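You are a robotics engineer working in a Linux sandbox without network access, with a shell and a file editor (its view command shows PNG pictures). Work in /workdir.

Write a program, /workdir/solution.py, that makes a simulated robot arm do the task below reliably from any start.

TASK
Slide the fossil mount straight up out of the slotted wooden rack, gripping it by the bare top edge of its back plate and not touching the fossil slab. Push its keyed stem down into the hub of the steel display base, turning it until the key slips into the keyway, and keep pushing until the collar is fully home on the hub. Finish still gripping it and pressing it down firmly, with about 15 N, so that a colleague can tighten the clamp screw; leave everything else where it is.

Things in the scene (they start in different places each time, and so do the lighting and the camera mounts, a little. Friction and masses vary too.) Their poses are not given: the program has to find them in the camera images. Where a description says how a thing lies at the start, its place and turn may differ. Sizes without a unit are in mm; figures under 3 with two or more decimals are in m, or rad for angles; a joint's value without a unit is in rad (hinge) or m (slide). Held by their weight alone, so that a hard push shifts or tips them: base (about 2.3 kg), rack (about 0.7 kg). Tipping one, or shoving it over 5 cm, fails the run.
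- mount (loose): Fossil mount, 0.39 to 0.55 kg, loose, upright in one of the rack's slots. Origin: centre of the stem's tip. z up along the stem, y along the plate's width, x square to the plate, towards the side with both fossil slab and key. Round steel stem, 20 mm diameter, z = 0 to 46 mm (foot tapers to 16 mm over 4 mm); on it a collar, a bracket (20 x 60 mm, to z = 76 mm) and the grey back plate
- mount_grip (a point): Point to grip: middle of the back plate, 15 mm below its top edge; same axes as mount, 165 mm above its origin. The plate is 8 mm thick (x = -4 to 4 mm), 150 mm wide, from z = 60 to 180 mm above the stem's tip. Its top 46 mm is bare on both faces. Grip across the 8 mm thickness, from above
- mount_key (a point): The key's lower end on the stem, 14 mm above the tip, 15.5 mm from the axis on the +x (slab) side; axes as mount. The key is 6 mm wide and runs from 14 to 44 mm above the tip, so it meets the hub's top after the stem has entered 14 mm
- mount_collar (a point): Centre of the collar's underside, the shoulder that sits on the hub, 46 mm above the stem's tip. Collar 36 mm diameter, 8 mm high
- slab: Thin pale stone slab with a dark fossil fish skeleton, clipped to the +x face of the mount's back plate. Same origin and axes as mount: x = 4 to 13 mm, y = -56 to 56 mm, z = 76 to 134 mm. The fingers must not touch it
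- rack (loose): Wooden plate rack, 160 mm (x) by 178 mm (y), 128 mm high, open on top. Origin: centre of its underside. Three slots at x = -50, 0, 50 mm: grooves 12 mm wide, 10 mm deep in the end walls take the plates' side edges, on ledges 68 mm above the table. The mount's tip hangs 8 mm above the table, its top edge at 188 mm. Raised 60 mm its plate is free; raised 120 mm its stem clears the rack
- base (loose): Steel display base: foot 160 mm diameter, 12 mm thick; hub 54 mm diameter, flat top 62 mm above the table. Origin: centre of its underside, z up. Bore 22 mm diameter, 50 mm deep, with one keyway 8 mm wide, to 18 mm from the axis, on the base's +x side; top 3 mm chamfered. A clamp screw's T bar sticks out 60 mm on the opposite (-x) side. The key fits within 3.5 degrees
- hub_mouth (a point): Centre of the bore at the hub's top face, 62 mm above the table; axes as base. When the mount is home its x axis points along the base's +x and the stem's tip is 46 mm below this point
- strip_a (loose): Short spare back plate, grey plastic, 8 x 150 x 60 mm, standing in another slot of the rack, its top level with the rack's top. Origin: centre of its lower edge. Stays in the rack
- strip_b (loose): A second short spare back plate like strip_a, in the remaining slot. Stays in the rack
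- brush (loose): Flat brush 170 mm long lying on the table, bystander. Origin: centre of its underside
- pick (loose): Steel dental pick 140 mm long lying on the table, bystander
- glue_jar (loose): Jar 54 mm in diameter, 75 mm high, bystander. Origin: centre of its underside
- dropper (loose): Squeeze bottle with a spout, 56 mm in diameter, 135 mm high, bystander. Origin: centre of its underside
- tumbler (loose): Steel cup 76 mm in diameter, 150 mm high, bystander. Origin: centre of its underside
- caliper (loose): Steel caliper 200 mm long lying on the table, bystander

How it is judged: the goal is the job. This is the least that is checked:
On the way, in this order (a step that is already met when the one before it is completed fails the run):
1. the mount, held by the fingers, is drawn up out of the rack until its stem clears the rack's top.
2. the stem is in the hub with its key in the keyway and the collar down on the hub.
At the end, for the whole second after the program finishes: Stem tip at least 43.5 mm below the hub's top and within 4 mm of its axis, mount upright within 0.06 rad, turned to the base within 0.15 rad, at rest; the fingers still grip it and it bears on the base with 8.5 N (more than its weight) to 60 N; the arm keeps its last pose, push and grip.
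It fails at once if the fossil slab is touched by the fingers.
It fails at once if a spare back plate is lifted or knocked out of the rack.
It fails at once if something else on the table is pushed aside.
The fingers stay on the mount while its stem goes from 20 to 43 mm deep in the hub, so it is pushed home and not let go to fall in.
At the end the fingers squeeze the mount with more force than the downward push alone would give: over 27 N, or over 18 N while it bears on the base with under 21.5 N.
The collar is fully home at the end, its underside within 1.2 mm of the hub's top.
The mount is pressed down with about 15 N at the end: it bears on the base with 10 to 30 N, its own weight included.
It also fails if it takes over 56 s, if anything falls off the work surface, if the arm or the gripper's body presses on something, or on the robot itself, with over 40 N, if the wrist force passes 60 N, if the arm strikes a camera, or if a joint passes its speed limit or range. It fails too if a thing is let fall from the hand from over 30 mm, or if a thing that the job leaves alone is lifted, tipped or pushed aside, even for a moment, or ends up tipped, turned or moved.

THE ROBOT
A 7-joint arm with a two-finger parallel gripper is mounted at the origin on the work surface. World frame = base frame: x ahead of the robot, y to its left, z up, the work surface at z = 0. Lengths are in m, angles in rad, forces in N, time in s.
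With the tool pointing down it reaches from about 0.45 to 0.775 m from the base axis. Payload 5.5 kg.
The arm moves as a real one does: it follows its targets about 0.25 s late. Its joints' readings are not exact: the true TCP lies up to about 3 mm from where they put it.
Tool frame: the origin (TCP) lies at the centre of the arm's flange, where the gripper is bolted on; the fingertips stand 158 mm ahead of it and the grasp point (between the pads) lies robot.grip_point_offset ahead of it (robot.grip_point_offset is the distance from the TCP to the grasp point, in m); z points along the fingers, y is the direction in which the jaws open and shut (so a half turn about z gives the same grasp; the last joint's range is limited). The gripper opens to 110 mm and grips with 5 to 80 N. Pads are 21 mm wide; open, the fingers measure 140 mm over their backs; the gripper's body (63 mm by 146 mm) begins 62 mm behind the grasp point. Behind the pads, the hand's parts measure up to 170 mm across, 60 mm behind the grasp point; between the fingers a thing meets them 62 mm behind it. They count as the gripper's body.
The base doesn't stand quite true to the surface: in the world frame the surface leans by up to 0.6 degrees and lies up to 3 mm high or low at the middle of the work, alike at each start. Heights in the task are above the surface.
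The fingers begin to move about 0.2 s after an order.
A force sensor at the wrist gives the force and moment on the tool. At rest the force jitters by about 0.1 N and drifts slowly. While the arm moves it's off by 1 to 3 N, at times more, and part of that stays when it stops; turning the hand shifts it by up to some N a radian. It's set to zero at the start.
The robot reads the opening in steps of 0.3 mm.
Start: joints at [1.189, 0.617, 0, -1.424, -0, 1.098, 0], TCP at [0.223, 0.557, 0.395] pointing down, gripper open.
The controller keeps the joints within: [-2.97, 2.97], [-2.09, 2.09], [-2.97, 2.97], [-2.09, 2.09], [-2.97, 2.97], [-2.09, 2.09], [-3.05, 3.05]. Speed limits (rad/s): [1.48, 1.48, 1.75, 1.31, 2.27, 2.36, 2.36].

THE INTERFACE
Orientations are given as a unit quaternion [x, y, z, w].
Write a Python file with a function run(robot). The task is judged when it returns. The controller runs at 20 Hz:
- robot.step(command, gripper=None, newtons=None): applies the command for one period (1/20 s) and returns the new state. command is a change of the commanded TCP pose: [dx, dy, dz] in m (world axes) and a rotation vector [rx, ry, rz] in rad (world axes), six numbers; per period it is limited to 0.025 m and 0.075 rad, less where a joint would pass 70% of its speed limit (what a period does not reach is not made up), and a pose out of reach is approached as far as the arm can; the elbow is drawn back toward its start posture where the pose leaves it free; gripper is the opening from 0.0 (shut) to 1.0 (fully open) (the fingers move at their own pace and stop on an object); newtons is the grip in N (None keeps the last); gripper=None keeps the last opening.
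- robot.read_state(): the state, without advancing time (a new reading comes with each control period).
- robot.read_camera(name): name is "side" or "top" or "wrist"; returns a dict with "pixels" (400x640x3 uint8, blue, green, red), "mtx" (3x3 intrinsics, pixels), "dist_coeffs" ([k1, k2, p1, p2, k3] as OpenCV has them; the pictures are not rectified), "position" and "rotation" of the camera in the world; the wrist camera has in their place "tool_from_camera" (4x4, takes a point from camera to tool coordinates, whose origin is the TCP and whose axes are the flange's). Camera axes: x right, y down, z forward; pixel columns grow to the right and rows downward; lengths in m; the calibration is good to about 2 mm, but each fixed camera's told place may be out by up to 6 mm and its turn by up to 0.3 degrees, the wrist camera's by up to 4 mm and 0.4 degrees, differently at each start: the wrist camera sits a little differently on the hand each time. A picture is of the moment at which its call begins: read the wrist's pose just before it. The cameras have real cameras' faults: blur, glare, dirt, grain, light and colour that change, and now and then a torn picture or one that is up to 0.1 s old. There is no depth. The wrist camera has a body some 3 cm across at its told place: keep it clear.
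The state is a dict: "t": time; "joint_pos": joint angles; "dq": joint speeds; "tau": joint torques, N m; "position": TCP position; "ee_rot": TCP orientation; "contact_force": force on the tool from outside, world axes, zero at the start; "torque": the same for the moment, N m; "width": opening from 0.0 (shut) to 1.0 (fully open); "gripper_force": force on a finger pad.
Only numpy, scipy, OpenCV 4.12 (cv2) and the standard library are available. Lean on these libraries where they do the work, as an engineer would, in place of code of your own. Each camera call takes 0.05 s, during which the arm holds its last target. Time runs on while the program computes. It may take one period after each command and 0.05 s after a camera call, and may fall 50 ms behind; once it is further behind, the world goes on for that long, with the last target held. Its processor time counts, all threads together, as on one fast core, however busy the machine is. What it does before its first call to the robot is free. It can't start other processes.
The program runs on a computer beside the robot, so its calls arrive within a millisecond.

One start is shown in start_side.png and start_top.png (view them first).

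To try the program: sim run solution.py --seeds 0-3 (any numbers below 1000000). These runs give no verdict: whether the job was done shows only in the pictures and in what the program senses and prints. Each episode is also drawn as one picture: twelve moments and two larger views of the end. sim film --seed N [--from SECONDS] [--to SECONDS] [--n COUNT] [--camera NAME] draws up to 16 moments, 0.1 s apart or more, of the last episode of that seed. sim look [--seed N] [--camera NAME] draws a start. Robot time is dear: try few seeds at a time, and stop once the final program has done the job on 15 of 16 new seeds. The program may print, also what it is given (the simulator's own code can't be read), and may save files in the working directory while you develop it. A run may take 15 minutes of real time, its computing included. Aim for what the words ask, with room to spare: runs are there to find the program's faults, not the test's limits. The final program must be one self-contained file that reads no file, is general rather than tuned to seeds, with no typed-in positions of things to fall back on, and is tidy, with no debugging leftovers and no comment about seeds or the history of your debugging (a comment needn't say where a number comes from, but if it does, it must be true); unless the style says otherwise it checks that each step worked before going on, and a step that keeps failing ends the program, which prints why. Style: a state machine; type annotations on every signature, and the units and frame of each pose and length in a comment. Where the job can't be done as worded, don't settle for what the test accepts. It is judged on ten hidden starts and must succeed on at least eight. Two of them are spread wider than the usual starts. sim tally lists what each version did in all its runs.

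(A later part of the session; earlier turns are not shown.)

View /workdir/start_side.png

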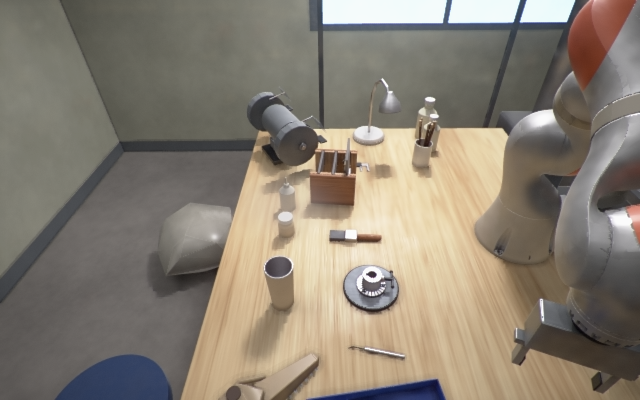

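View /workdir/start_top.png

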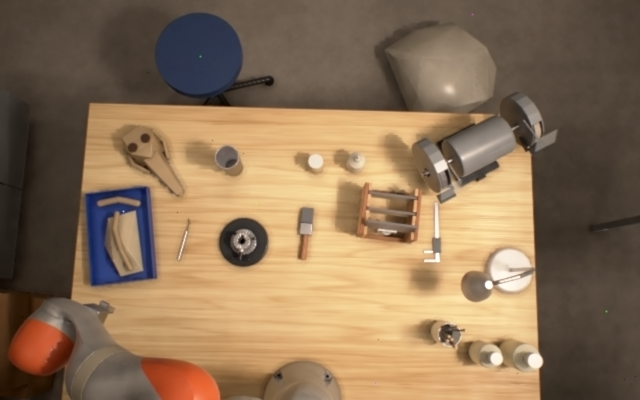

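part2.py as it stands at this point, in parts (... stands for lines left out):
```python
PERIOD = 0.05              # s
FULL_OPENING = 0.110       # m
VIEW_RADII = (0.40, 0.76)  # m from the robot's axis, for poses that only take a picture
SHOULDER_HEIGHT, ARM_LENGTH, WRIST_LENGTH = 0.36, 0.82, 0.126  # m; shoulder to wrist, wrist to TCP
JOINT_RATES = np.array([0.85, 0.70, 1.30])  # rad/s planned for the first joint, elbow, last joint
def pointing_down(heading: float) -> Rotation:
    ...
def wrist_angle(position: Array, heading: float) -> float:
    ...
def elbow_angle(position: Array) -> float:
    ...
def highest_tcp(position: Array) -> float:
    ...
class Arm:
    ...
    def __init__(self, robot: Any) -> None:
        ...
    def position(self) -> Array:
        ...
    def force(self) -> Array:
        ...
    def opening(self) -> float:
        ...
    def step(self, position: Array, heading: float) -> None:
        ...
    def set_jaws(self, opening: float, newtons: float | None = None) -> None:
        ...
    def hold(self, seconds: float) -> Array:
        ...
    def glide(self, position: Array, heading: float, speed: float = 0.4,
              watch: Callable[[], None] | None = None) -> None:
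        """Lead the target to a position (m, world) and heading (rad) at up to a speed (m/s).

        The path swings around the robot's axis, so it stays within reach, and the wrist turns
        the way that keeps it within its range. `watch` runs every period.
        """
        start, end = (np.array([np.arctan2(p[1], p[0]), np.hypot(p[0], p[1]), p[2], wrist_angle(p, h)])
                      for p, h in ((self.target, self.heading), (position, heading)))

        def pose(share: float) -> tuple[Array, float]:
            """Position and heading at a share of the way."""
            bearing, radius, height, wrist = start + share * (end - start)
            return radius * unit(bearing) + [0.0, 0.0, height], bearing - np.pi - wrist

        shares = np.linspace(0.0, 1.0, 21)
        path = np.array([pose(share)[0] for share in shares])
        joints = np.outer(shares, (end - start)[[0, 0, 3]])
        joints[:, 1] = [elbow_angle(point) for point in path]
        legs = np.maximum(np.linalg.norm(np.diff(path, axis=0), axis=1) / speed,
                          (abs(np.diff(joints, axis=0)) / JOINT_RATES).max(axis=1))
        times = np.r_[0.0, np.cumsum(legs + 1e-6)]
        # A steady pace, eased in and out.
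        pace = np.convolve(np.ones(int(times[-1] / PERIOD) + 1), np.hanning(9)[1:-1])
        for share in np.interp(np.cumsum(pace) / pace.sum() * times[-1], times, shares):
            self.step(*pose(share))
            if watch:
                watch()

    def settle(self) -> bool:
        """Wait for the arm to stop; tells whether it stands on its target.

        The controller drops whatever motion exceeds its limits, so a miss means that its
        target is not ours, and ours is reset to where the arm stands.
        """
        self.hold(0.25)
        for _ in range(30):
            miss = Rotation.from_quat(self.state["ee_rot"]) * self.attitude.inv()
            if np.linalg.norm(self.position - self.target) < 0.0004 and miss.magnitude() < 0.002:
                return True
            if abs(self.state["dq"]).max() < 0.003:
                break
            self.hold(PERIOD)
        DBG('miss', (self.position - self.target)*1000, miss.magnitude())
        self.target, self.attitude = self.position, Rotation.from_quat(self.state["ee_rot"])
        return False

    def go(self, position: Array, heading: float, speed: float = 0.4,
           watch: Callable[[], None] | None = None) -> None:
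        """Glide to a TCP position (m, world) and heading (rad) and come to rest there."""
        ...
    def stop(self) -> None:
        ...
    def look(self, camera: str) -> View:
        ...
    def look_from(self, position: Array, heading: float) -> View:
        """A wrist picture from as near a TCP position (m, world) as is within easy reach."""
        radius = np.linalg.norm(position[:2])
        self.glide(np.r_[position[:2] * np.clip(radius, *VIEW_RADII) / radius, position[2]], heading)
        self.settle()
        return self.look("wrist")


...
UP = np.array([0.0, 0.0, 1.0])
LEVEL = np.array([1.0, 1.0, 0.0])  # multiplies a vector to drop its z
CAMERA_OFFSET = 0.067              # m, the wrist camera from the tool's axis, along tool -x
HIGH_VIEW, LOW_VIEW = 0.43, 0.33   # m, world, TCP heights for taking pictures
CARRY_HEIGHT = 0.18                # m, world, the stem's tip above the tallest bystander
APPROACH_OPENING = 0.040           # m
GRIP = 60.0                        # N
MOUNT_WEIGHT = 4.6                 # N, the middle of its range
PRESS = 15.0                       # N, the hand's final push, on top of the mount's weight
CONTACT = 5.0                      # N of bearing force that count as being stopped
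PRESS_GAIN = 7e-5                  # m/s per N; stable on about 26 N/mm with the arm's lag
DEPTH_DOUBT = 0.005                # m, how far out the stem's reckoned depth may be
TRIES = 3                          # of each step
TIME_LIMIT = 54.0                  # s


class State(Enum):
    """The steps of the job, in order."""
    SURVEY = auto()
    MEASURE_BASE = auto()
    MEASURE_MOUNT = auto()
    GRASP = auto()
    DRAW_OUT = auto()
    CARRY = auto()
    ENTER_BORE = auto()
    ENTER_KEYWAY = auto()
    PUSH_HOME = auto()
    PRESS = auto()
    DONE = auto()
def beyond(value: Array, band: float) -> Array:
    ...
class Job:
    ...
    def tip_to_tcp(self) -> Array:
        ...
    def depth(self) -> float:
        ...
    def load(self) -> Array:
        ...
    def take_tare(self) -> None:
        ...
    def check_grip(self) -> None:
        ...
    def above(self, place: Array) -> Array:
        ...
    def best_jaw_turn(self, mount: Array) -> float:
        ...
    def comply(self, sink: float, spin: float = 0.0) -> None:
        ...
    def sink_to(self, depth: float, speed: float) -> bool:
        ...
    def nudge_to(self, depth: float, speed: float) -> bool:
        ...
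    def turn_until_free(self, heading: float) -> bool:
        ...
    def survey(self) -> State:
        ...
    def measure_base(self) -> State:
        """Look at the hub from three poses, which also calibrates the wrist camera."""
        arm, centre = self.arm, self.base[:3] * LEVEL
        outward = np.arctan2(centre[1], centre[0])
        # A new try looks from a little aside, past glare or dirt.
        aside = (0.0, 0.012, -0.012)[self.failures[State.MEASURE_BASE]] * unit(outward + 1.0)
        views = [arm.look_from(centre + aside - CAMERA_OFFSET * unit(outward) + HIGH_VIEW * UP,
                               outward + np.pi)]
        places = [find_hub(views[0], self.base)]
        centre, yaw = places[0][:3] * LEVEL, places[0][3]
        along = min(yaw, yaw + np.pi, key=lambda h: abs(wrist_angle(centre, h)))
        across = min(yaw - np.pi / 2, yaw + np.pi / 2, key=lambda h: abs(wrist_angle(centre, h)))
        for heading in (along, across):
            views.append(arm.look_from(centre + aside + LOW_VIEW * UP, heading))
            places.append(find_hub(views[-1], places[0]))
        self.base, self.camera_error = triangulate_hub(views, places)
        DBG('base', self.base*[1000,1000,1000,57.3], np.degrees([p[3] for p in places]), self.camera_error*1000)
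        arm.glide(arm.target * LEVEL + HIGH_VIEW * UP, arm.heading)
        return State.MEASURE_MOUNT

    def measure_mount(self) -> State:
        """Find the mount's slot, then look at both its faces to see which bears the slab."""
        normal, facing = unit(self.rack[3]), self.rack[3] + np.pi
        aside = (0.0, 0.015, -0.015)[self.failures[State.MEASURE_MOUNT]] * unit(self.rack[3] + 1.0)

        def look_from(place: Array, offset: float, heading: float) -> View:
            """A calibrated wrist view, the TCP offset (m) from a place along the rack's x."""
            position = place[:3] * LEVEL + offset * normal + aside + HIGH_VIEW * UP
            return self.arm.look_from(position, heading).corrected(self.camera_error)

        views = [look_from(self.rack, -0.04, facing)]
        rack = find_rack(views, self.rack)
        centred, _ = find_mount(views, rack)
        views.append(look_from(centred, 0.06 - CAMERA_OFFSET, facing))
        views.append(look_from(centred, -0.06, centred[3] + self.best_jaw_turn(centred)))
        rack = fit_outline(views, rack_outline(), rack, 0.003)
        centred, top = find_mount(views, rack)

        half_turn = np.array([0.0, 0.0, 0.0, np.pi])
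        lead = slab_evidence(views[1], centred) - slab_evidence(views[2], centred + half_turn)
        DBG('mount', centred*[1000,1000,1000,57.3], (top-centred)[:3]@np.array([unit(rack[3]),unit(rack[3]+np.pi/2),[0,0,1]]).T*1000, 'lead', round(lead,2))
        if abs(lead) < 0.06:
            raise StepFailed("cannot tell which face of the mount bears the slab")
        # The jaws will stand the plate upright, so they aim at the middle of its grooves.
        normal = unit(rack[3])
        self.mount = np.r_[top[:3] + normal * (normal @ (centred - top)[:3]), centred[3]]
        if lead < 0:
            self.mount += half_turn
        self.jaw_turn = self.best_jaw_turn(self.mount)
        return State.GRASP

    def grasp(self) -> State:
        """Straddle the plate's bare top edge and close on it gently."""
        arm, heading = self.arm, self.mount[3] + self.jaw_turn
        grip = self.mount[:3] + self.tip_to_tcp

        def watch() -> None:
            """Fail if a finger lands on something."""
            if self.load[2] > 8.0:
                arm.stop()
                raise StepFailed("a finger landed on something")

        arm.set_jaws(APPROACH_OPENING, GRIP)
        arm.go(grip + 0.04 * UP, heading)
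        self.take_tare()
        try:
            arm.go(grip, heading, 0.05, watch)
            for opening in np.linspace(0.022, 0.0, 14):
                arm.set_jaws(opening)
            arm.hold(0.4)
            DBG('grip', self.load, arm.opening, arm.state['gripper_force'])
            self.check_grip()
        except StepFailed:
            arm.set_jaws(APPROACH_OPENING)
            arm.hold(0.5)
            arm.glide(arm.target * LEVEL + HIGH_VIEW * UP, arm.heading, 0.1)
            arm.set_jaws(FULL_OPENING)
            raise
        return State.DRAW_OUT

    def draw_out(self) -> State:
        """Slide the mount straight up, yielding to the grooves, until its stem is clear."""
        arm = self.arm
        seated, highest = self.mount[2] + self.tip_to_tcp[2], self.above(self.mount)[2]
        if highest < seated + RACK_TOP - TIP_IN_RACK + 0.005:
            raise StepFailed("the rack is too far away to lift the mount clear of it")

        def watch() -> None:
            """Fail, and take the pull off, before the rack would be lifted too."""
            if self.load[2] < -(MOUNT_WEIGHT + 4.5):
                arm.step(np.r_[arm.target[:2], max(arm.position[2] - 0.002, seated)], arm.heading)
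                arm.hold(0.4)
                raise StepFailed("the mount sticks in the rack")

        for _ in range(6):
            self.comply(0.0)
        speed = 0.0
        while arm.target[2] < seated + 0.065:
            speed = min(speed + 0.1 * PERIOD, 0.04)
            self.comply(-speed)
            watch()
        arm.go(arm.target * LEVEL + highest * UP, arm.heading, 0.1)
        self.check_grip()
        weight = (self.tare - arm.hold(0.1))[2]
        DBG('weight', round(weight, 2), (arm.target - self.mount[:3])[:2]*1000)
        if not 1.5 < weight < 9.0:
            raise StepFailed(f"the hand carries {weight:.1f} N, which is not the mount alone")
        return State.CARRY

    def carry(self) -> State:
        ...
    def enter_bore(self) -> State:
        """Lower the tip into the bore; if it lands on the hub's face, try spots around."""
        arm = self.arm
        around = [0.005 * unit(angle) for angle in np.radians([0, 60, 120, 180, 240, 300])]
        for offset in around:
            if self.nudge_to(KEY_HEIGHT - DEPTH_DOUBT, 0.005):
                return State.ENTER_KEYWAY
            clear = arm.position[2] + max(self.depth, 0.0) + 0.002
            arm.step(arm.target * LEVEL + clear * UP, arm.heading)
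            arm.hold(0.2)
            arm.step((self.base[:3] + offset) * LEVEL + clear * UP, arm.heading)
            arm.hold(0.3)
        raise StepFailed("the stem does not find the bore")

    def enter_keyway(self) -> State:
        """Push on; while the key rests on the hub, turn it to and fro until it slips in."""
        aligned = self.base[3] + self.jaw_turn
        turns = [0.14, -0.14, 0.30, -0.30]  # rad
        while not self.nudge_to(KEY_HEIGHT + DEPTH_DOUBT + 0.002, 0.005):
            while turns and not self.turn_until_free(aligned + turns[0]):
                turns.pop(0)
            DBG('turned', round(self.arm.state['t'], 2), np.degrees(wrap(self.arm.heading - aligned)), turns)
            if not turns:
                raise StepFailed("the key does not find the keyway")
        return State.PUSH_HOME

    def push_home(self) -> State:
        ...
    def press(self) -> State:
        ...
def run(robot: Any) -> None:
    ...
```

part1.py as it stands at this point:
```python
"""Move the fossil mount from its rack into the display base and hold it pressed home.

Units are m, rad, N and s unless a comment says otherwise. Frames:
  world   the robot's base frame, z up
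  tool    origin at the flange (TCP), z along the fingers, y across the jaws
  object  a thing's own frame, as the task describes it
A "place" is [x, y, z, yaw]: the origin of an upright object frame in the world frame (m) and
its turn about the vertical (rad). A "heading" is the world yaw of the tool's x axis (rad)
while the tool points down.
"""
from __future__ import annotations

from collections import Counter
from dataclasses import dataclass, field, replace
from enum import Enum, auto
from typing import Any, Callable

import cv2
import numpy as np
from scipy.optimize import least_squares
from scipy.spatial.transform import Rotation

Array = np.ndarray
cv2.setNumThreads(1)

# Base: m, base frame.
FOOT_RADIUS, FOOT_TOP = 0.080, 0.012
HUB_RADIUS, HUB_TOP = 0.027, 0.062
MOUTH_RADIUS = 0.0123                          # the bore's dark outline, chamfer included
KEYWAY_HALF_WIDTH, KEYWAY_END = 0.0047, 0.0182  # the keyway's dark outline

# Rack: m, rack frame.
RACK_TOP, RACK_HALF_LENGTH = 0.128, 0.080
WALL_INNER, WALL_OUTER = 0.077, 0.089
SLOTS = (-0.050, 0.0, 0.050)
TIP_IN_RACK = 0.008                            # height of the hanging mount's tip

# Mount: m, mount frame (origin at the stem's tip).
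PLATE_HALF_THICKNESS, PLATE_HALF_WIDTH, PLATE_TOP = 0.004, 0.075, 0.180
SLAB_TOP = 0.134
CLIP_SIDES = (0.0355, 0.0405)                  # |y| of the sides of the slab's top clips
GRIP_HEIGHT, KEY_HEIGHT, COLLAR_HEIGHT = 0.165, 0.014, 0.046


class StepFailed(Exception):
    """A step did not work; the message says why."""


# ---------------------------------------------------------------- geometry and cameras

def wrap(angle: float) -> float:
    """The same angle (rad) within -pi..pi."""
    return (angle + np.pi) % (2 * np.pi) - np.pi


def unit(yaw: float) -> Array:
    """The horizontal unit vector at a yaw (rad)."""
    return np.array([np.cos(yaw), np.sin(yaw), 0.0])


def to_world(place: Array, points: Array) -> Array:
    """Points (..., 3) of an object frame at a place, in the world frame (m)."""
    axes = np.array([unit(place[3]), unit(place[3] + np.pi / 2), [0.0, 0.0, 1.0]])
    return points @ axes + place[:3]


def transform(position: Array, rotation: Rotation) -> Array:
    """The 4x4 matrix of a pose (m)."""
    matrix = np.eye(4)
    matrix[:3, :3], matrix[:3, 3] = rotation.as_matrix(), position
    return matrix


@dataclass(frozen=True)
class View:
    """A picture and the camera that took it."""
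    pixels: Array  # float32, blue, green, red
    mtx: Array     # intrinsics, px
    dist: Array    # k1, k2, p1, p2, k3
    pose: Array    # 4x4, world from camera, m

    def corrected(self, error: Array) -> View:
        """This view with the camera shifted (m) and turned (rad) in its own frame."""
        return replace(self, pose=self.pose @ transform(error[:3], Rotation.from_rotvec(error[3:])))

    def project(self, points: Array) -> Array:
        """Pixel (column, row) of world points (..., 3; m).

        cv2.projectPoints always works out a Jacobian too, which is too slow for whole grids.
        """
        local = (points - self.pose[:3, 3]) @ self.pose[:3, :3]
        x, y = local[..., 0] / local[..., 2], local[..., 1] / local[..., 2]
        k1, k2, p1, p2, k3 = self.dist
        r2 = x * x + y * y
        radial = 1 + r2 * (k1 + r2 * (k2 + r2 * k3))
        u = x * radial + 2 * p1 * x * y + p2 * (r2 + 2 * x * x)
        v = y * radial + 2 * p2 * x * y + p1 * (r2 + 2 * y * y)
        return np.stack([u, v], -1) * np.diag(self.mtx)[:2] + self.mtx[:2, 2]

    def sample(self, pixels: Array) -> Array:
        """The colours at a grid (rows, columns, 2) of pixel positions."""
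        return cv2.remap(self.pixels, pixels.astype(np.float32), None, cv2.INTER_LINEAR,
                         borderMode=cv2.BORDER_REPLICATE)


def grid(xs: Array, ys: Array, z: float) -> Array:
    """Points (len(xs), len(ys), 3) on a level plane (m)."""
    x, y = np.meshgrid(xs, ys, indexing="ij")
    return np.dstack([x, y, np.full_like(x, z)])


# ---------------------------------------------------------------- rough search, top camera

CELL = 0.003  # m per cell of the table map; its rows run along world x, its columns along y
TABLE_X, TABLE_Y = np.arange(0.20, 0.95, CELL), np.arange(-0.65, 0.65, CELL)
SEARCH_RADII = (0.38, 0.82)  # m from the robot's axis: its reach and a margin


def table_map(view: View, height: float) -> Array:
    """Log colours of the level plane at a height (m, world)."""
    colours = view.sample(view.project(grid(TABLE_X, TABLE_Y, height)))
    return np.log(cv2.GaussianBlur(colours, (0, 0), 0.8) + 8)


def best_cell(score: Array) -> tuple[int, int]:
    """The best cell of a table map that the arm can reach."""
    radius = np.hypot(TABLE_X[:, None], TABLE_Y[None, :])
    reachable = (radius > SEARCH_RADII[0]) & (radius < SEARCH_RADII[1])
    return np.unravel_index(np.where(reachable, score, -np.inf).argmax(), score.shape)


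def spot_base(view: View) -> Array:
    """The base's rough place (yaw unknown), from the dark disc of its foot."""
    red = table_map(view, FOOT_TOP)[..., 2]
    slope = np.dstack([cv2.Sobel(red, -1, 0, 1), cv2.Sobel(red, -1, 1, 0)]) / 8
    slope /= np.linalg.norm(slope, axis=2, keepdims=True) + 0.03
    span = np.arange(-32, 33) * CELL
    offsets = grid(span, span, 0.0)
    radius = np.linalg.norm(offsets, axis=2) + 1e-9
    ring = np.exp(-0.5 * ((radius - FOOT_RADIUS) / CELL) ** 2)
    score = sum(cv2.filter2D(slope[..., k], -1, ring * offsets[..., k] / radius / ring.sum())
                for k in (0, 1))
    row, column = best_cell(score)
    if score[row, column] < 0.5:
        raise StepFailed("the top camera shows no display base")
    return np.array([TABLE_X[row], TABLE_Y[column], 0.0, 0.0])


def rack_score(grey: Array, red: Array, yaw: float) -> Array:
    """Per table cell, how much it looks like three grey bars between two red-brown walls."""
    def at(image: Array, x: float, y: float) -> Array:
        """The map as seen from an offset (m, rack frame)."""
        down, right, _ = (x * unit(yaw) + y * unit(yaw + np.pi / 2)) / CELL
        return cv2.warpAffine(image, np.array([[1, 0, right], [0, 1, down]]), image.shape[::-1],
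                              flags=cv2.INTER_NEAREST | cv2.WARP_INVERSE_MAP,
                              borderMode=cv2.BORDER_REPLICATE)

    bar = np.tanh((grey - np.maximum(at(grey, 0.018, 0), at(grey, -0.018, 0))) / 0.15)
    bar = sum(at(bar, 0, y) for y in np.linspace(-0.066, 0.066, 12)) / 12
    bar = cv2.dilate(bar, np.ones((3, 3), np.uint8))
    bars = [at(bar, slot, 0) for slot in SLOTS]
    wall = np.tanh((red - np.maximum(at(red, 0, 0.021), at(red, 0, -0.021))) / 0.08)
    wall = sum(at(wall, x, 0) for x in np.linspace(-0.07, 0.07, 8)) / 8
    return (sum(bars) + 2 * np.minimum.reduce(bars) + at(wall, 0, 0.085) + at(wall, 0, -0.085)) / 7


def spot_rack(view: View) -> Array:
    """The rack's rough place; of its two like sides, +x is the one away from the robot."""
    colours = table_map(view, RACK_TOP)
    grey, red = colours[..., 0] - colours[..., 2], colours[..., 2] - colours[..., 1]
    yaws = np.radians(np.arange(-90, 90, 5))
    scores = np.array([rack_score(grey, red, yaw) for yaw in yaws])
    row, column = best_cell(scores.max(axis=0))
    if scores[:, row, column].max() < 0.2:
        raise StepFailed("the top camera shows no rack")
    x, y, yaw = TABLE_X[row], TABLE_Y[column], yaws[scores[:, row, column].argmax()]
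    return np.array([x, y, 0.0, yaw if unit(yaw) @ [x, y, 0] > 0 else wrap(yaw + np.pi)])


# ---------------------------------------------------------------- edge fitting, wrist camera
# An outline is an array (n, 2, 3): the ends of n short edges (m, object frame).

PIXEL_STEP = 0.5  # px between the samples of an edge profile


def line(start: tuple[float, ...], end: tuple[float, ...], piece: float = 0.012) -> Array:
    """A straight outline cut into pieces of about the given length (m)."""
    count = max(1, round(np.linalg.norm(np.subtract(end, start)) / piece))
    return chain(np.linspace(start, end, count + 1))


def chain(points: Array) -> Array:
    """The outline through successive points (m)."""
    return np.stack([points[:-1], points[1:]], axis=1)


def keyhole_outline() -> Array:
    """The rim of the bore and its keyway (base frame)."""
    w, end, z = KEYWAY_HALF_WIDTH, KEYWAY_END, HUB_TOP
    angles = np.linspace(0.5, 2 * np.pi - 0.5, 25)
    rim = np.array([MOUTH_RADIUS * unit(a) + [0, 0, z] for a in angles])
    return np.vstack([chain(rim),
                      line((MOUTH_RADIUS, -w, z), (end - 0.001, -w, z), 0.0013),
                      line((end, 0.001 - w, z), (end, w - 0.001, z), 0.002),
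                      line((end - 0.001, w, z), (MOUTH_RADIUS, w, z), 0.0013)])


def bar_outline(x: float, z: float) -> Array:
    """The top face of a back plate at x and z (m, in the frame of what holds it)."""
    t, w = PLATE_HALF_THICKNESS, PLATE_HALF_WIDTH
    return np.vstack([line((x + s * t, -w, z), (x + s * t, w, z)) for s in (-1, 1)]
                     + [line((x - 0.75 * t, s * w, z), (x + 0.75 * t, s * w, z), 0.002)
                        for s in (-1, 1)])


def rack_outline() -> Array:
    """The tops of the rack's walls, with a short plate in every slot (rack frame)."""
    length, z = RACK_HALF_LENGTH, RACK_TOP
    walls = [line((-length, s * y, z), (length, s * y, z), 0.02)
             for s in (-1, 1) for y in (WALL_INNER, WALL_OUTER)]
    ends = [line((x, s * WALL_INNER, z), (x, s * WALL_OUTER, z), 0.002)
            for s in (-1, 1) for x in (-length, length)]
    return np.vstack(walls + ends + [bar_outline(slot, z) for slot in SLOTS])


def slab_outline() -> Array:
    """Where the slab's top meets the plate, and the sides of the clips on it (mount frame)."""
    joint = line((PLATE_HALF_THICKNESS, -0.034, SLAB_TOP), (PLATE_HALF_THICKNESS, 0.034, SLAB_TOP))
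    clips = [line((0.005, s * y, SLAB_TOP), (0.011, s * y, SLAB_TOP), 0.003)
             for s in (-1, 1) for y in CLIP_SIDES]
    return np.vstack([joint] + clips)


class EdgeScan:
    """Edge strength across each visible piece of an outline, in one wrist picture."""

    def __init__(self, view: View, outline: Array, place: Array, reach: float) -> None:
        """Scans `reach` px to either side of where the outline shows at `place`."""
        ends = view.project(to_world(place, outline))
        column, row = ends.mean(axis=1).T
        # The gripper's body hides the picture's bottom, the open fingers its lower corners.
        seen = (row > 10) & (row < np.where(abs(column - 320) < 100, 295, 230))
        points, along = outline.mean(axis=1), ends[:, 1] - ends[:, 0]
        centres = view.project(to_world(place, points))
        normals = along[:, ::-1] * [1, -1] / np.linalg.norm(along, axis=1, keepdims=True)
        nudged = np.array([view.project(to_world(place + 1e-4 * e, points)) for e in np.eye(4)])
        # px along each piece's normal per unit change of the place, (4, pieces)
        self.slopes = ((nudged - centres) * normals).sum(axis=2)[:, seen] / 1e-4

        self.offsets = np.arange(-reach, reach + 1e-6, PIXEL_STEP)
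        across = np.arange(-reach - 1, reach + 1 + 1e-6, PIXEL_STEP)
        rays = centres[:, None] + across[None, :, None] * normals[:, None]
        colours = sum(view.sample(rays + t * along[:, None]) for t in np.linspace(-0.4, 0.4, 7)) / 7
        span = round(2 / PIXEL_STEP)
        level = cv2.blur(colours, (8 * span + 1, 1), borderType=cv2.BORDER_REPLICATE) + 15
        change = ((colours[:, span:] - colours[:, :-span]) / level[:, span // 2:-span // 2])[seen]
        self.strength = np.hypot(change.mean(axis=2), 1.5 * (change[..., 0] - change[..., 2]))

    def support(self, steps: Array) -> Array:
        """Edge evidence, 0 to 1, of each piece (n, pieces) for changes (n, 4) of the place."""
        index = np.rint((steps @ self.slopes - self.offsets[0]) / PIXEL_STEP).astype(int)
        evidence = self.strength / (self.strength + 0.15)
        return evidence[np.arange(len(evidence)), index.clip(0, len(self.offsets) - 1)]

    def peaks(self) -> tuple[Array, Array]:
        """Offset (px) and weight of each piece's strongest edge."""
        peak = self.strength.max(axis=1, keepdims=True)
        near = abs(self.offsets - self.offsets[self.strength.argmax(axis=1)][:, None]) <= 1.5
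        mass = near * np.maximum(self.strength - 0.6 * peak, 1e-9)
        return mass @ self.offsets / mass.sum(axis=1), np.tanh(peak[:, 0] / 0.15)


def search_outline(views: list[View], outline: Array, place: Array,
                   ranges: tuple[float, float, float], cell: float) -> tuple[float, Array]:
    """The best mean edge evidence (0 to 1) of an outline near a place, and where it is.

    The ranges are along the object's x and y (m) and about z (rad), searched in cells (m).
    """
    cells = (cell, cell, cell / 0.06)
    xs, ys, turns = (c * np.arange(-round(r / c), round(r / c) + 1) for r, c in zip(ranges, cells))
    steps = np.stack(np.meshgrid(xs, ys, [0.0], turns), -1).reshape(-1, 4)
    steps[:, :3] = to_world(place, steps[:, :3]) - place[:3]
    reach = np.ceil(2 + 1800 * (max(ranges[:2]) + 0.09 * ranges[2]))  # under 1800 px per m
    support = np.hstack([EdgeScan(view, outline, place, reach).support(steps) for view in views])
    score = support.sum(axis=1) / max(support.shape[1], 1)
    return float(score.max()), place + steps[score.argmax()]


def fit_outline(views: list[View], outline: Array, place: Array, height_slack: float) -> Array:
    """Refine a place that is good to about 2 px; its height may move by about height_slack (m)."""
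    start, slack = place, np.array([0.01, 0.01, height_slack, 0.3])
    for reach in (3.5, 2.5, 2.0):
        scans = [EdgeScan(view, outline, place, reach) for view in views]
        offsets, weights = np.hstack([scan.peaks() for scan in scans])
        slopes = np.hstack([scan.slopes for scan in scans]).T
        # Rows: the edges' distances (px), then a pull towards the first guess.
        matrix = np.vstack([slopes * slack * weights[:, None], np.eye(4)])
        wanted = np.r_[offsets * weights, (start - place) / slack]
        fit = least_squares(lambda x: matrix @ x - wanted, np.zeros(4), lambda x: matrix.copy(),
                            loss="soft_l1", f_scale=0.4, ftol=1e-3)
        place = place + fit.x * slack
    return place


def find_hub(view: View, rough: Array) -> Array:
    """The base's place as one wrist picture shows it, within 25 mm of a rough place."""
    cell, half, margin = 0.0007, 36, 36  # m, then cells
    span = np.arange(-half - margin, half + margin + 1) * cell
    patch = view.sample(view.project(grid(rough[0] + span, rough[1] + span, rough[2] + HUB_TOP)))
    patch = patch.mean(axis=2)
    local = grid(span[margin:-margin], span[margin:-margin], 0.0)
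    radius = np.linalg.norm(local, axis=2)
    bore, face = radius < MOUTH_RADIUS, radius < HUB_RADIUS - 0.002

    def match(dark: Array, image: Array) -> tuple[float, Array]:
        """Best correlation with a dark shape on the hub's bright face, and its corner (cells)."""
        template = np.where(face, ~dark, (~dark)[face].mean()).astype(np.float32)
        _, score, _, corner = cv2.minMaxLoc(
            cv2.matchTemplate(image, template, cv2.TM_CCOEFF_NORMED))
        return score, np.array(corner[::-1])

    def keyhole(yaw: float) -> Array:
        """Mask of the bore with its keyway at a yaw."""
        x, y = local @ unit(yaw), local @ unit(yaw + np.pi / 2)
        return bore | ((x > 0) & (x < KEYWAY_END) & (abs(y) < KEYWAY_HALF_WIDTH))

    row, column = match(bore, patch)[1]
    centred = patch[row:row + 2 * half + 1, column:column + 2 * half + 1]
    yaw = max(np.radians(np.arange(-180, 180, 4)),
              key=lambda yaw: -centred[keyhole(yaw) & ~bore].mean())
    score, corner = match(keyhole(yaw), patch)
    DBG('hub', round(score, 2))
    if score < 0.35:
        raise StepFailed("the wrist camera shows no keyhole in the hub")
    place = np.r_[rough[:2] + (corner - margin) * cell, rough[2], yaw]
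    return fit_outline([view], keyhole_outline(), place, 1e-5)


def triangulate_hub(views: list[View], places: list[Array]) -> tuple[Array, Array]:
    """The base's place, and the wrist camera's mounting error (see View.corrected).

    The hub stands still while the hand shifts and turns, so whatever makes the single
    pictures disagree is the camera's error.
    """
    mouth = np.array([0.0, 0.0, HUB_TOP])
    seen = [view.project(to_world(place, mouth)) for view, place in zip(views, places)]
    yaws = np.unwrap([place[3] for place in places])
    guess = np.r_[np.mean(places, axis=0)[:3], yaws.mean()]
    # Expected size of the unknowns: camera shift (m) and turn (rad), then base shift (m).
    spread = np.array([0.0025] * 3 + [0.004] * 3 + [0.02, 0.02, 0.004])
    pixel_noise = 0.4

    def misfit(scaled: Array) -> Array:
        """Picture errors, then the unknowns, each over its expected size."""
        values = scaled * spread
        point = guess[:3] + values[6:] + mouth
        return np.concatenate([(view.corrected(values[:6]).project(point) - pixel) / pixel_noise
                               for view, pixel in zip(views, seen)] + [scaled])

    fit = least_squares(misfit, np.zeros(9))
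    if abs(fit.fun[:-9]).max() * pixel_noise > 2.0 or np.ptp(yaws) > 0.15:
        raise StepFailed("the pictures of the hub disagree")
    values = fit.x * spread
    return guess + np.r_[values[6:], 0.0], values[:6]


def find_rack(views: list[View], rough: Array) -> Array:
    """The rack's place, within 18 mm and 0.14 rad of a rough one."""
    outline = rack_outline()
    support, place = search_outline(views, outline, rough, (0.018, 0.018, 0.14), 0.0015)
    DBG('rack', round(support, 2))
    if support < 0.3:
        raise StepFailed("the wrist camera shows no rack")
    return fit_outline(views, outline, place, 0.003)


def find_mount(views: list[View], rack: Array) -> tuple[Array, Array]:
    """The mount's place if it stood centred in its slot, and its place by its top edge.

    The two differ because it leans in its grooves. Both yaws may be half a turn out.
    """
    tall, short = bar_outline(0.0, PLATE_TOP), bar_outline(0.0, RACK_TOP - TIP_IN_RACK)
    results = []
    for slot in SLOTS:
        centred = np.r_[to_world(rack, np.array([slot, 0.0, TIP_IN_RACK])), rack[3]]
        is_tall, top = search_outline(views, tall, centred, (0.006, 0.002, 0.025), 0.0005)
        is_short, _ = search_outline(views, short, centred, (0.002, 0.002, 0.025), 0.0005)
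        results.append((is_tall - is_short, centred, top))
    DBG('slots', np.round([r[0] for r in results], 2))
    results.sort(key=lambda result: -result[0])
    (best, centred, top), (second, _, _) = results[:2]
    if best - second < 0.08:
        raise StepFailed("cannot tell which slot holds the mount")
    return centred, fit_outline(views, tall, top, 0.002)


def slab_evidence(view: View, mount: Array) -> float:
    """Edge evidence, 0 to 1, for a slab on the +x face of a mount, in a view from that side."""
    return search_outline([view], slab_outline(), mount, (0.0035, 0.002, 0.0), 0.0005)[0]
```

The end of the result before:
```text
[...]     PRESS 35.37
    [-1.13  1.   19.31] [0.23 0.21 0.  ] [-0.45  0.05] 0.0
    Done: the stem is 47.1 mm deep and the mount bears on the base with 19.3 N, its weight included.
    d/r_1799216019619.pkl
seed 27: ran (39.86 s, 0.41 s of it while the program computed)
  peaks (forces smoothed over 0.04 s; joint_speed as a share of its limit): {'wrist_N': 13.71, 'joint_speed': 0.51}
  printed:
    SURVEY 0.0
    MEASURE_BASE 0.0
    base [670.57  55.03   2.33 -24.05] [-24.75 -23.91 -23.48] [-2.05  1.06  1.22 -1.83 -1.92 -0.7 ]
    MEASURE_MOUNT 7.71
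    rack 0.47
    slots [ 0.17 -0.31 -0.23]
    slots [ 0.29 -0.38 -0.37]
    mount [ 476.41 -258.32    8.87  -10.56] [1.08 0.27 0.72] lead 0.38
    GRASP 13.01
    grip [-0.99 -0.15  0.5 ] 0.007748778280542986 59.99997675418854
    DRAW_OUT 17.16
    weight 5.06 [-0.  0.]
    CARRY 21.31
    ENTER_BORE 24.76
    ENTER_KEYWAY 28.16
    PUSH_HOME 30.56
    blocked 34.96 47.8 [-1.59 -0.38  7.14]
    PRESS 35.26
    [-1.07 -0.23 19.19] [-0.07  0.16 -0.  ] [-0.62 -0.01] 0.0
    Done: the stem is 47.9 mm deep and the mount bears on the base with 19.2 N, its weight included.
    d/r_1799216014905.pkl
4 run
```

```bash
cd /workdir; python3 - <<'E'
s=open('part2.py').read()
i=s.index('        self.hold(0.25)\n        for _ in range(30)');j=s.index('    def go(')
s=s[:i]+'''        self.hold(0.25)
        for _ in range(30):
            attitude = Rotation.from_quat(self.state["ee_rot"])
            # In tolerances of 1 mm and 5 mrad, which leave room for sag under the mount.
            miss = max(np.linalg.norm(self.position - self.target) / 0.001,
                       (attitude * self.attitude.inv()).magnitude() / 0.005)
            if miss < 0.4 or abs(self.state["dq"]).max() < 0.003:
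                break
            self.hold(PERIOD)
        if miss > 1.0:
            DBG('miss', (self.position - self.target)*1000)
            self.target, self.attitude = self.position, attitude
        return miss <= 1.0

'''+s[j:]
open('part2.py','w').write(s)
E
mk(){ (cat part1.py part2.py dbg.py; echo "_c=Job.carry
def _cc(self):
    self.base=self.base+np.array([$2]);return _c(self)
Job.carry=_cc") > inj$1.py; }
mk a "0.0025,0.0025,0,0.10"; mk b "-0.002,-0.0068,0,0"; mk c "0,0,0,0.2"
for x in "a 28" "b 29" "c 30"; do set -- $x; (sim run inj$1.py --seeds $2 | grep -vE "hub 0|drawn|slots|rack" > o$1.txt); done; cat oa.txt ob.txt oc.txt
```

```text
seed 28: ran (42.69 s, 0.34 s of it while the program computed)
  peaks (forces smoothed over 0.04 s; joint_speed as a share of its limit): {'wrist_N': 14.98, 'joint_speed': 0.5}
  printed:
    SURVEY 0.0
    MEASURE_BASE 0.0
    base [ 532.14 -194.93    3.26   35.83] [36.37 36.36 34.74] [ 1.54  2.64  2.02 -3.38  0.41 -0.68]
    MEASURE_MOUNT 8.42
    mount [522.69 270.4    4.91  16.09] [3.93 0.88 1.59] lead 0.29
    GRASP 14.34
    grip [ 0.7   0.05 -0.38] 0.007748778280542986 59.995484948158264
    DRAW_OUT 18.49
    weight 3.88 [0. 0.]
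    CARRY 22.69
    ENTER_BORE 26.49
    ENTER_KEYWAY 30.24
    PUSH_HOME 33.64
    blocked 38.64 47.9 [-0.96 -0.28  6.15]
    PRESS 38.94
    [-0.99  1.16 19.21] [-0.04  0.45 -0.01] [-2.47 -0.97] -0.14546871482008156
    Done: the stem is 48.0 mm deep and the mount bears on the base with 19.3 N, its weight included.
    d/r_1799216094907.pkl
1 run
seed 29: ran (45.11 s, 0.31 s of it while the program computed)
  peaks (forces smoothed over 0.04 s; joint_speed as a share of its limit): {'wrist_N': 14.64, 'joint_speed': 0.53}
  printed:
    SURVEY 0.0
    MEASURE_BASE 0.0
    base [ 506.8  -174.55    4.63   -9.76] [-9.87 -9.53 -9.88] [-0.38 -1.49  1.47 -0.41  2.16  2.88]
    MEASURE_MOUNT 7.91
    mount [423.12 264.77   7.23  -5.84] [3.87 0.26 0.83] lead 0.25
    GRASP 13.46
    grip [0.72 0.15 0.38] 0.007748778280542986 59.99710500240326
    DRAW_OUT 17.61
    weight 4.37 [0. 0.]
    CARRY 21.71
    ENTER_BORE 25.51
    blocked 27.46 1.6 [-0.56  0.37  9.12]
    blocked 27.76 1.6 [-0.97  0.73  9.41]
    blocked 29.61 1.6 [-0.6   0.4  10.13]
    blocked 29.91 1.6 [-1.23  0.57 10.  ]
    ENTER_KEYWAY 33.51
    PUSH_HOME 36.46
    blocked 40.66 47.4 [-0.9   1.16  6.05]
    PRESS 40.96
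    [-1.27  0.96 19.28] [0.1  0.19 0.  ] [2.  6.3] 0.0
    Done: the stem is 47.6 mm deep and the mount bears on the base with 19.2 N, its weight included.
    d/r_1799216152150.pkl
1 run
seed 30: ran (42.54 s, 0.24 s of it while the program computed)
  peaks (forces smoothed over 0.04 s; joint_speed as a share of its limit): {'wrist_N': 14.13, 'joint_speed': 0.52}
  printed:
    SURVEY 0.0
    MEASURE_BASE 0.0
    base [ 689.6  -180.28    3.76  -30.94] [-31.55 -30.46 -30.81] [ 0.34 -0.68  1.34 -0.77  1.17  1.16]
    MEASURE_MOUNT 8.04
    mount [487.41 285.3    4.22  28.41] [ 1.19 -0.26  1.71] lead 0.41
    GRASP 13.74
    grip [0.14 0.27 0.17] 0.007748778280542986 59.99438524246216
    DRAW_OUT 17.89
    weight 5.24 [0. 0.]
    CARRY 22.09
    ENTER_BORE 26.04
    ENTER_KEYWAY 29.44
    blocked 31.69 19.9 [-0.86 -1.7   5.73]
    PUSH_HOME 32.59
    blocked 37.29 48.0 [-1.44 -0.86  6.62]
    PRESS 37.59
    [-1.11  0.11 19.02] [ 0.09  0.29 -0.01] [-0.73 -0.77] -3.969982504825336
    Done: the stem is 48.2 mm deep and the mount bears on the base with 19.1 N, its weight included.
    d/r_1799216203826.pkl
1 run
```

```bash
cd /workdir; python3 - <<'E'
s=open('part2.py').read()
s=s.replace('KEY_HEIGHT + DEPTH_DOUBT + 0.002, 0.005','KEY_HEIGHT + 2 * DEPTH_DOUBT, 0.005')
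open('part2.py','w').write(s)
E
(cat part1.py part2.py dbg.py; echo "_c=Job.carry
def _cc(self):
    self.base=self.base+np.array([0,0,0,0.28]);return _c(self)
Job.carry=_cc
_g=Job.grasp
def _gg(self):
    self.mount=self.mount+np.array([0.003,0.002,0,0]);return _g(self)
Job.grasp=_gg") > injd.py; sim run injd.py --seeds 31 | grep -vE "hub 0|slots|rack"
```

```text
seed 31: ran (43.01 s, 0.11 s of it while the program computed)
  peaks (forces smoothed over 0.04 s; joint_speed as a share of its limit): {'wrist_N': 13.84, 'joint_speed': 0.52}
  printed:
    SURVEY 0.0
    MEASURE_BASE 0.0
    base [514.36 120.25   0.74 -25.82] [-25.51 -26.06 -25.89] [-2.4   1.95  0.82 -1.95 -3.31 -1.74]
    MEASURE_MOUNT 7.21
    mount [ 482.06 -115.24    9.98   20.37] [3.71 0.48 0.21] lead 0.31
    GRASP 12.21
    grip [-2.92 -1.01  2.57] 0.007748778280542986 59.657578468322754
    DRAW_OUT 16.36
    weight 4.36 [-0.33 -0.01]
    CARRY 20.51
    ENTER_BORE 23.51
    ENTER_KEYWAY 27.26
    blocked 28.71 14.7 [0.45 1.57 6.05]
    blocked 29.01 14.8 [0.22 1.19 5.1 ]
    turned 32.56 -4.411775022507285 [-0.14, 0.3, -0.3]
    blocked 33.16 17.4 [ 0.35 -0.46  5.  ]
    PUSH_HOME 35.96
    blocked 39.36 45.7 [-0.25 -0.84  7.35]
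    PRESS 39.66
    [-1.11 -1.31 18.77] [-0.36 -0.08 -0.04] [0.57 0.89] -8.350978552757951
    Done: the stem is 45.8 mm deep and the mount bears on the base with 18.7 N, its weight included.
    d/r_1799216278173.pkl
seed 31 drawn, picture: /workdir/pics/film_28_31.png
1 run
```

```bash
cd /workdir; cat > build.py <<'E'
import re
s=open('part1.py').read()+open('part2.py').read()
s=''.join(l for l in s.splitlines(True) if not re.match(r'\s*(DBG|LOG)\(',l))
s=re.sub(r'return KEEP\((.*)\)\n',r'return \1\n',s)
open('solution.py','w').write(s)
E
python3 - <<'E'
s=open('part1.py').read()
s=s.replace('''MOUTH_RADIUS = 0.0123                          # the bore's dark outline, chamfer included
KEYWAY_HALF_WIDTH, KEYWAY_END = 0.0047, 0.0182  # the keyway's dark outline''','''MOUTH_RADIUS = 0.0123                           # the bore's dark outline in pictures
KEYWAY_HALF_WIDTH, KEYWAY_END = 0.0047, 0.0182  # the keyway's dark outline in pictures''')
s=s.replace('''        return self.strength''','''        return self.strength''')
s=s.replace('''        """Scans `reach` px to either side of where the outline shows at `place`."""''','''        """Scan `reach` px to either side of where the outline shows at `place`."""''')
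s=s.replace('''    cell, half, margin = 0.0007, 36, 36  # m, then cells''','''    cell, half, margin = 0.0007, 36, 36  # m; half the template and the search range, in cells''')
s=s.replace("    pixel_noise = 0.4\n","    pixel_noise = 0.4  # px\n")
s=s.replace("    cells = (cell, cell, cell / 0.06)\n","    cells = (cell, cell, cell / 0.06)  # m, m, rad\n")
s=s.replace("np.array([0.01, 0.01, height_slack, 0.3])\n    for reach in (3.5, 2.5, 2.0):","np.array([0.01, 0.01, height_slack, 0.3])  # m, m, m, rad\n    for reach in (3.5, 2.5, 2.0):  # px")
open('part1.py','w').write(s)
s=open('part2.py').read()
s=s.replace('''        start, end = (np.array([np.arctan2(p[1], p[0]), np.hypot(p[0], p[1]), p[2], wrist_angle(p, h)])
                      for p, h in ((self.target, self.heading), (position, heading)))
''','''        start, end = (np.r_[np.arctan2(p[1], p[0]), np.hypot(p[0], p[1]), p[2], wrist_angle(p, h)]
                      for p, h in ((self.target, self.heading), (position, heading)))
''')
s=s.replace('''        self.glide(np.r_[position[:2] * np.clip(radius, *VIEW_RADII) / radius, position[2]], heading)
''','''        scale = np.clip(radius, *VIEW_RADII) / radius
        self.glide(position * [scale, scale, 1.0], heading)
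''')
s=s.replace('''        # A new try looks from a little aside, past glare or dirt.
        aside = (0.0, 0.012, -0.012)[self.failures[State.MEASURE_BASE]] * unit(outward + 1.0)
''','''        aside = SIDESTEPS[self.failures[State.MEASURE_BASE]] * unit(outward + 1.0)
''')
s=s.replace('(0.0, 0.015, -0.015)[self','SIDESTEPS[self')
s=s.replace('''TRIES = 3                          # of each step
''','''TRIES = 3                          # of each step
SIDESTEPS = (0.0, 0.012, -0.012)   # m, level shift of each try's viewpoints, past glare or dirt
''')
s=s.replace('''        around = [0.005 * unit(angle) for angle in np.radians([0, 60, 120, 180, 240, 300])]
        for offset in around:
''','''        around = [0.005 * unit(angle) for angle in np.radians(range(0, 360, 60))]  # m, world
        for offset in around:
''')
s=s.replace("        speed = 0.0\n        while arm.target[2] < seated + 0.065:","        speed = 0.0  # m/s\n        while arm.target[2] < seated + 0.065:  # m, until the plate has left its grooves")
s=s.replace("        seated, highest = self.mount[2] + self.tip_to_tcp[2], self.above(self.mount)[2]\n","        # TCP heights (m, world) before and after the lift.\n        seated, highest = self.mount[2] + self.tip_to_tcp[2], self.above(self.mount)[2]\n")
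s=s.replace("        grip = self.mount[:3] + self.tip_to_tcp\n","        grip = self.mount[:3] + self.tip_to_tcp  # TCP, m, world\n")
s=s.replace("            clear = arm.position[2] + max(self.depth, 0.0) + 0.002\n","            clear = arm.position[2] + max(self.depth, 0.0) + 0.002  # TCP height, m, world\n")
s=s.replace("A \"place\"","A \"place\"")
open('part2.py','w').write(s)
s=open('part1.py').read()
s=s.replace("Units are m, rad, N and s unless a comment says otherwise. Frames:","Units are m, rad, N and s unless a comment says otherwise; positions are in the world frame\nunless it names another. Frames:")
open('part1.py','w').write(s)
E
python3 build.py; python3 -m pyflakes solution.py; awk 'length>100' solution.py; grep -nE "DBG|LOG|KEEP" solution.py; wc -l solution.py; sim run solution.py --seeds 100-107
```

```text
886 solution.py
seed 100: ran (40.79 s, 0.34 s of it while the program computed)
  peaks (forces smoothed over 0.04 s; joint_speed as a share of its limit): {'wrist_N': 13.86, 'joint_speed': 0.5}
  printed:
    Done: the stem is 46.2 mm deep and the mount bears on the base with 19.1 N, its weight included.
seed 101: ran (38.5 s, 0.2 s of it while the program computed)
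  peaks (forces smoothed over 0.04 s; joint_speed as a share of its limit): {'wrist_N': 14.43, 'joint_speed': 0.52}
  printed:
    Done: the stem is 47.3 mm deep and the mount bears on the base with 19.0 N, its weight included.
seed 102: ran (44.83 s, 0.23 s of it while the program computed)
  peaks (forces smoothed over 0.04 s; joint_speed as a share of its limit): {'wrist_N': 14.11, 'joint_speed': 0.51}
  printed:
    Done: the stem is 47.4 mm deep and the mount bears on the base with 19.1 N, its weight included.
seed 103: ran (38.01 s, 0.26 s of it while the program computed)
  peaks (forces smoothed over 0.04 s; joint_speed as a share of its limit): {'wrist_N': 14.79, 'joint_speed': 0.5}
  printed:
    Done: the stem is 46.9 mm deep and the mount bears on the base with 19.2 N, its weight included.
seed 104: ran (39.2 s, 0.2 s of it while the program computed)
  peaks (forces smoothed over 0.04 s; joint_speed as a share of its limit): {'wrist_N': 15.74, 'joint_speed': 0.51}
  printed:
    Done: the stem is 47.6 mm deep and the mount bears on the base with 19.0 N, its weight included.
seed 105: ran (39.43 s, 0.23 s of it while the program computed)
  peaks (forces smoothed over 0.04 s; joint_speed as a share of its limit): {'wrist_N': 14.46, 'joint_speed': 0.5}
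  printed:
    Done: the stem is 46.4 mm deep and the mount bears on the base with 18.8 N, its weight included.
seed 106: ran (40.89 s, 0.19 s of it while the program computed)
  peaks (forces smoothed over 0.04 s; joint_speed as a share of its limit): {'wrist_N': 14.14, 'joint_speed': 0.51}
  printed:
    Done: the stem is 46.8 mm deep and the mount bears on the base with 19.1 N, its weight included.
seed 107: ran (40.1 s, 0.25 s of it while the program computed)
  peaks (forces smoothed over 0.04 s; joint_speed as a share of its limit): {'wrist_N': 14.32, 'joint_speed': 0.51}
  printed:
    Done: the stem is 46.5 mm deep and the mount bears on the base with 18.8 N, its weight included.
seed 100 drawn, picture: /workdir/pics/film_36_100.png
seed 101 drawn, picture: /workdir/pics/film_36_101.png
seed 102 drawn, picture: /workdir/pics/film_36_102.png
seed 103 drawn, picture: /workdir/pics/film_36_103.png
seed 104 drawn, picture: /workdir/pics/film_36_104.png
seed 105 drawn, picture: /workdir/pics/film_36_105.png
seed 106 drawn, picture: /workdir/pics/film_36_106.png
seed 107 drawn, picture: /workdir/pics/film_36_107.png
8 run
```

View /workdir/pics/film_36_102.png

```bash
cd /workdir; cat part1.py part2.py dbg.py > dev.py; sim run dev.py --seeds 102; sim tally
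```

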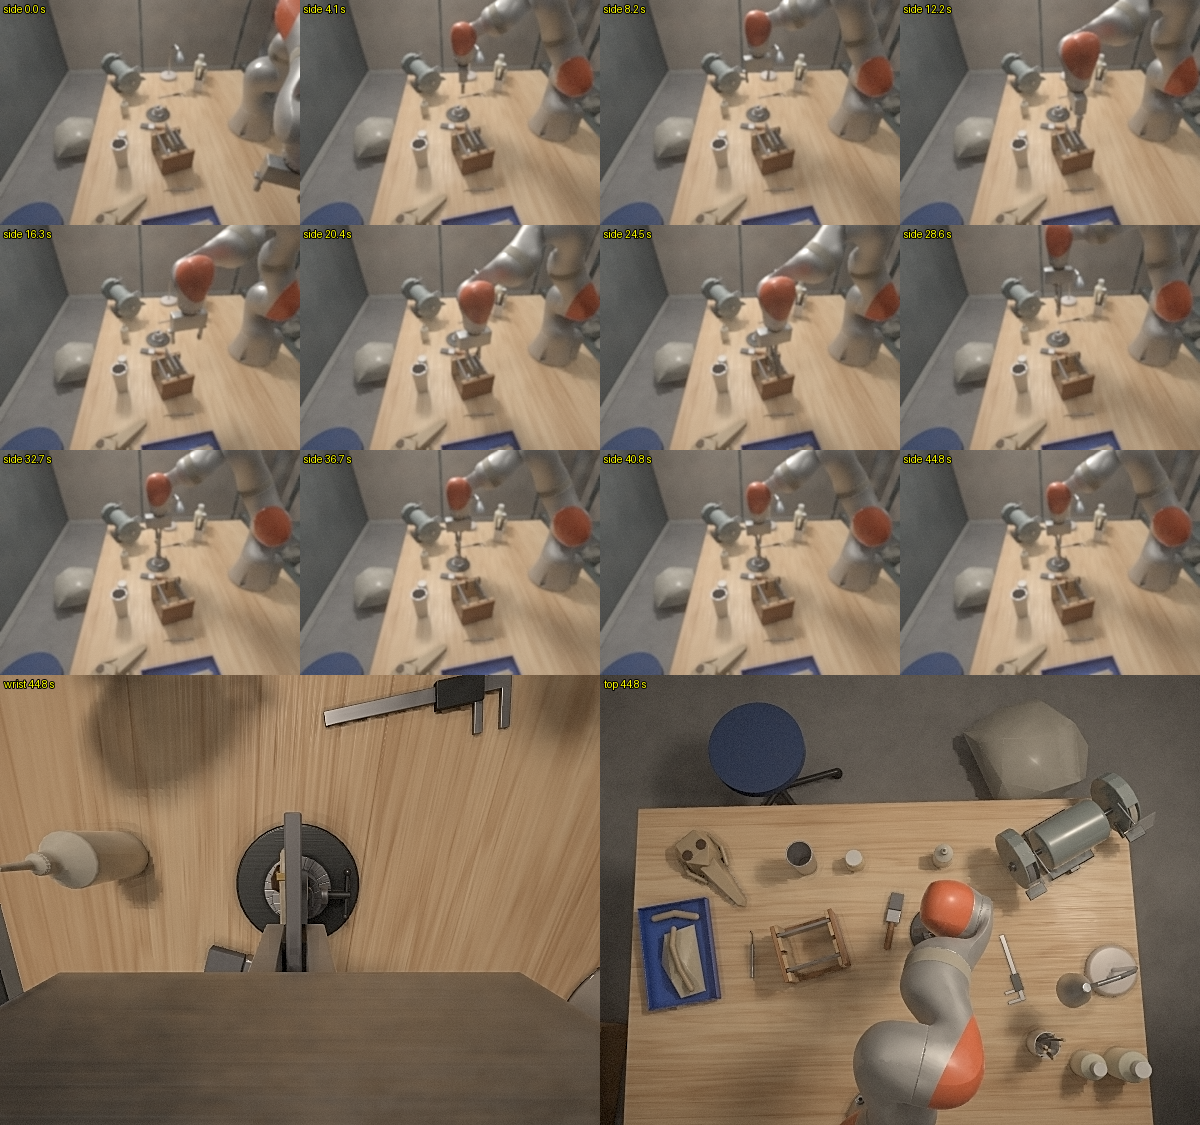

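```text
seed 102: ran (44.83 s, 0.23 s of it while the program computed)
  peaks (forces smoothed over 0.04 s; joint_speed as a share of its limit): {'wrist_N': 14.11, 'joint_speed': 0.51}
  printed:
    SURVEY 0.0
    MEASURE_BASE 0.0
    hub 0.87
    hub 0.74
    hub 0.84
    base [ 546.69 -158.37    0.47    5.19] [5.42 5.66 4.47] [ 0.45  1.98  0.72 -1.93 -0.09 -0.38]
    MEASURE_MOUNT 7.83
    miss [-0.   -0.01 -0.01]
    rack 0.43
    slots [-0.42  0.21 -0.16]
    miss [0. 0. 0.]
    miss [-0.  0. -0.]
    slots [-0.36  0.23 -0.31]
    mount [507.19 205.26   4.18  15.89] [3.96 0.73 0.64] lead 0.44
    GRASP 16.63
    miss [-0.  0.  0.]
    grip [ 0.6   0.29 -0.22] 0.007748778280542986 59.99762177467346
    DRAW_OUT 22.53
    weight 5.04 [0. 0.]
    CARRY 26.73
    ENTER_BORE 30.18
    ENTER_KEYWAY 33.58
    PUSH_HOME 36.68
    blocked 40.48 47.2 [-1.18  0.7   5.5 ]
    PRESS 40.78
    [-0.95  1.03 19.17] [ 0.17  0.11 -0.  ] [-0.57  0.36] 0.0
    Done: the stem is 47.4 mm deep and the mount bears on the base with 19.1 N, its weight included.
    d/r_1799216448775.pkl
seed 102 drawn, picture: /workdir/pics/film_37_102.png
1 run
version 1, e0.py: 8 runs, on seeds 0-7; peak wrist force 0 N, highest fall 0 mm, largest shift of a thing to be left alone 0 mm
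version 2, e1.py: 6 runs, on seeds 10-15; peak wrist force 2 N, highest fall 0 mm, largest shift of a thing to be left alone 0 mm
version 3, dev.py: 2 runs, on seeds 20-21; peak wrist force 17 N, highest fall 0 mm, largest shift of a thing to be left alone 0 mm
version 4, dev.py: 4 runs, on seeds 22-25; peak wrist force 16 N, highest fall 0 mm, largest shift of a thing to be left alone 0 mm
version 5, dev.py: 4 runs, on seeds 23,25-27; peak wrist force 15 N, highest fall 0 mm, largest shift of a thing to be left alone 0 mm
version 6, inja.py: 1 runs, on seeds 28; peak wrist force 15 N, highest fall 0 mm, largest shift of a thing to be left alone 0 mm
version 7, injb.py: 1 runs, on seeds 29; peak wrist force 15 N, highest fall 0 mm, largest shift of a thing to be left alone 0 mm
version 8, injc.py: 1 runs, on seeds 30; peak wrist force 14 N, highest fall 0 mm, largest shift of a thing to be left alone 0 mm
version 9, injd.py: 1 runs, on seeds 31; peak wrist force 14 N, highest fall 0 mm, largest shift of a thing to be left alone 1 mm
version 10, solution.py as it stands: 8 runs, on seeds 100-107; peak wrist force 16 N, highest fall 0 mm, largest shift of a thing to be left alone 0 mm
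version 11, dev.py: 1 runs, on seeds 102; peak wrist force 14 N, highest fall 0 mm, largest shift of a thing to be left alone 0 mm
```

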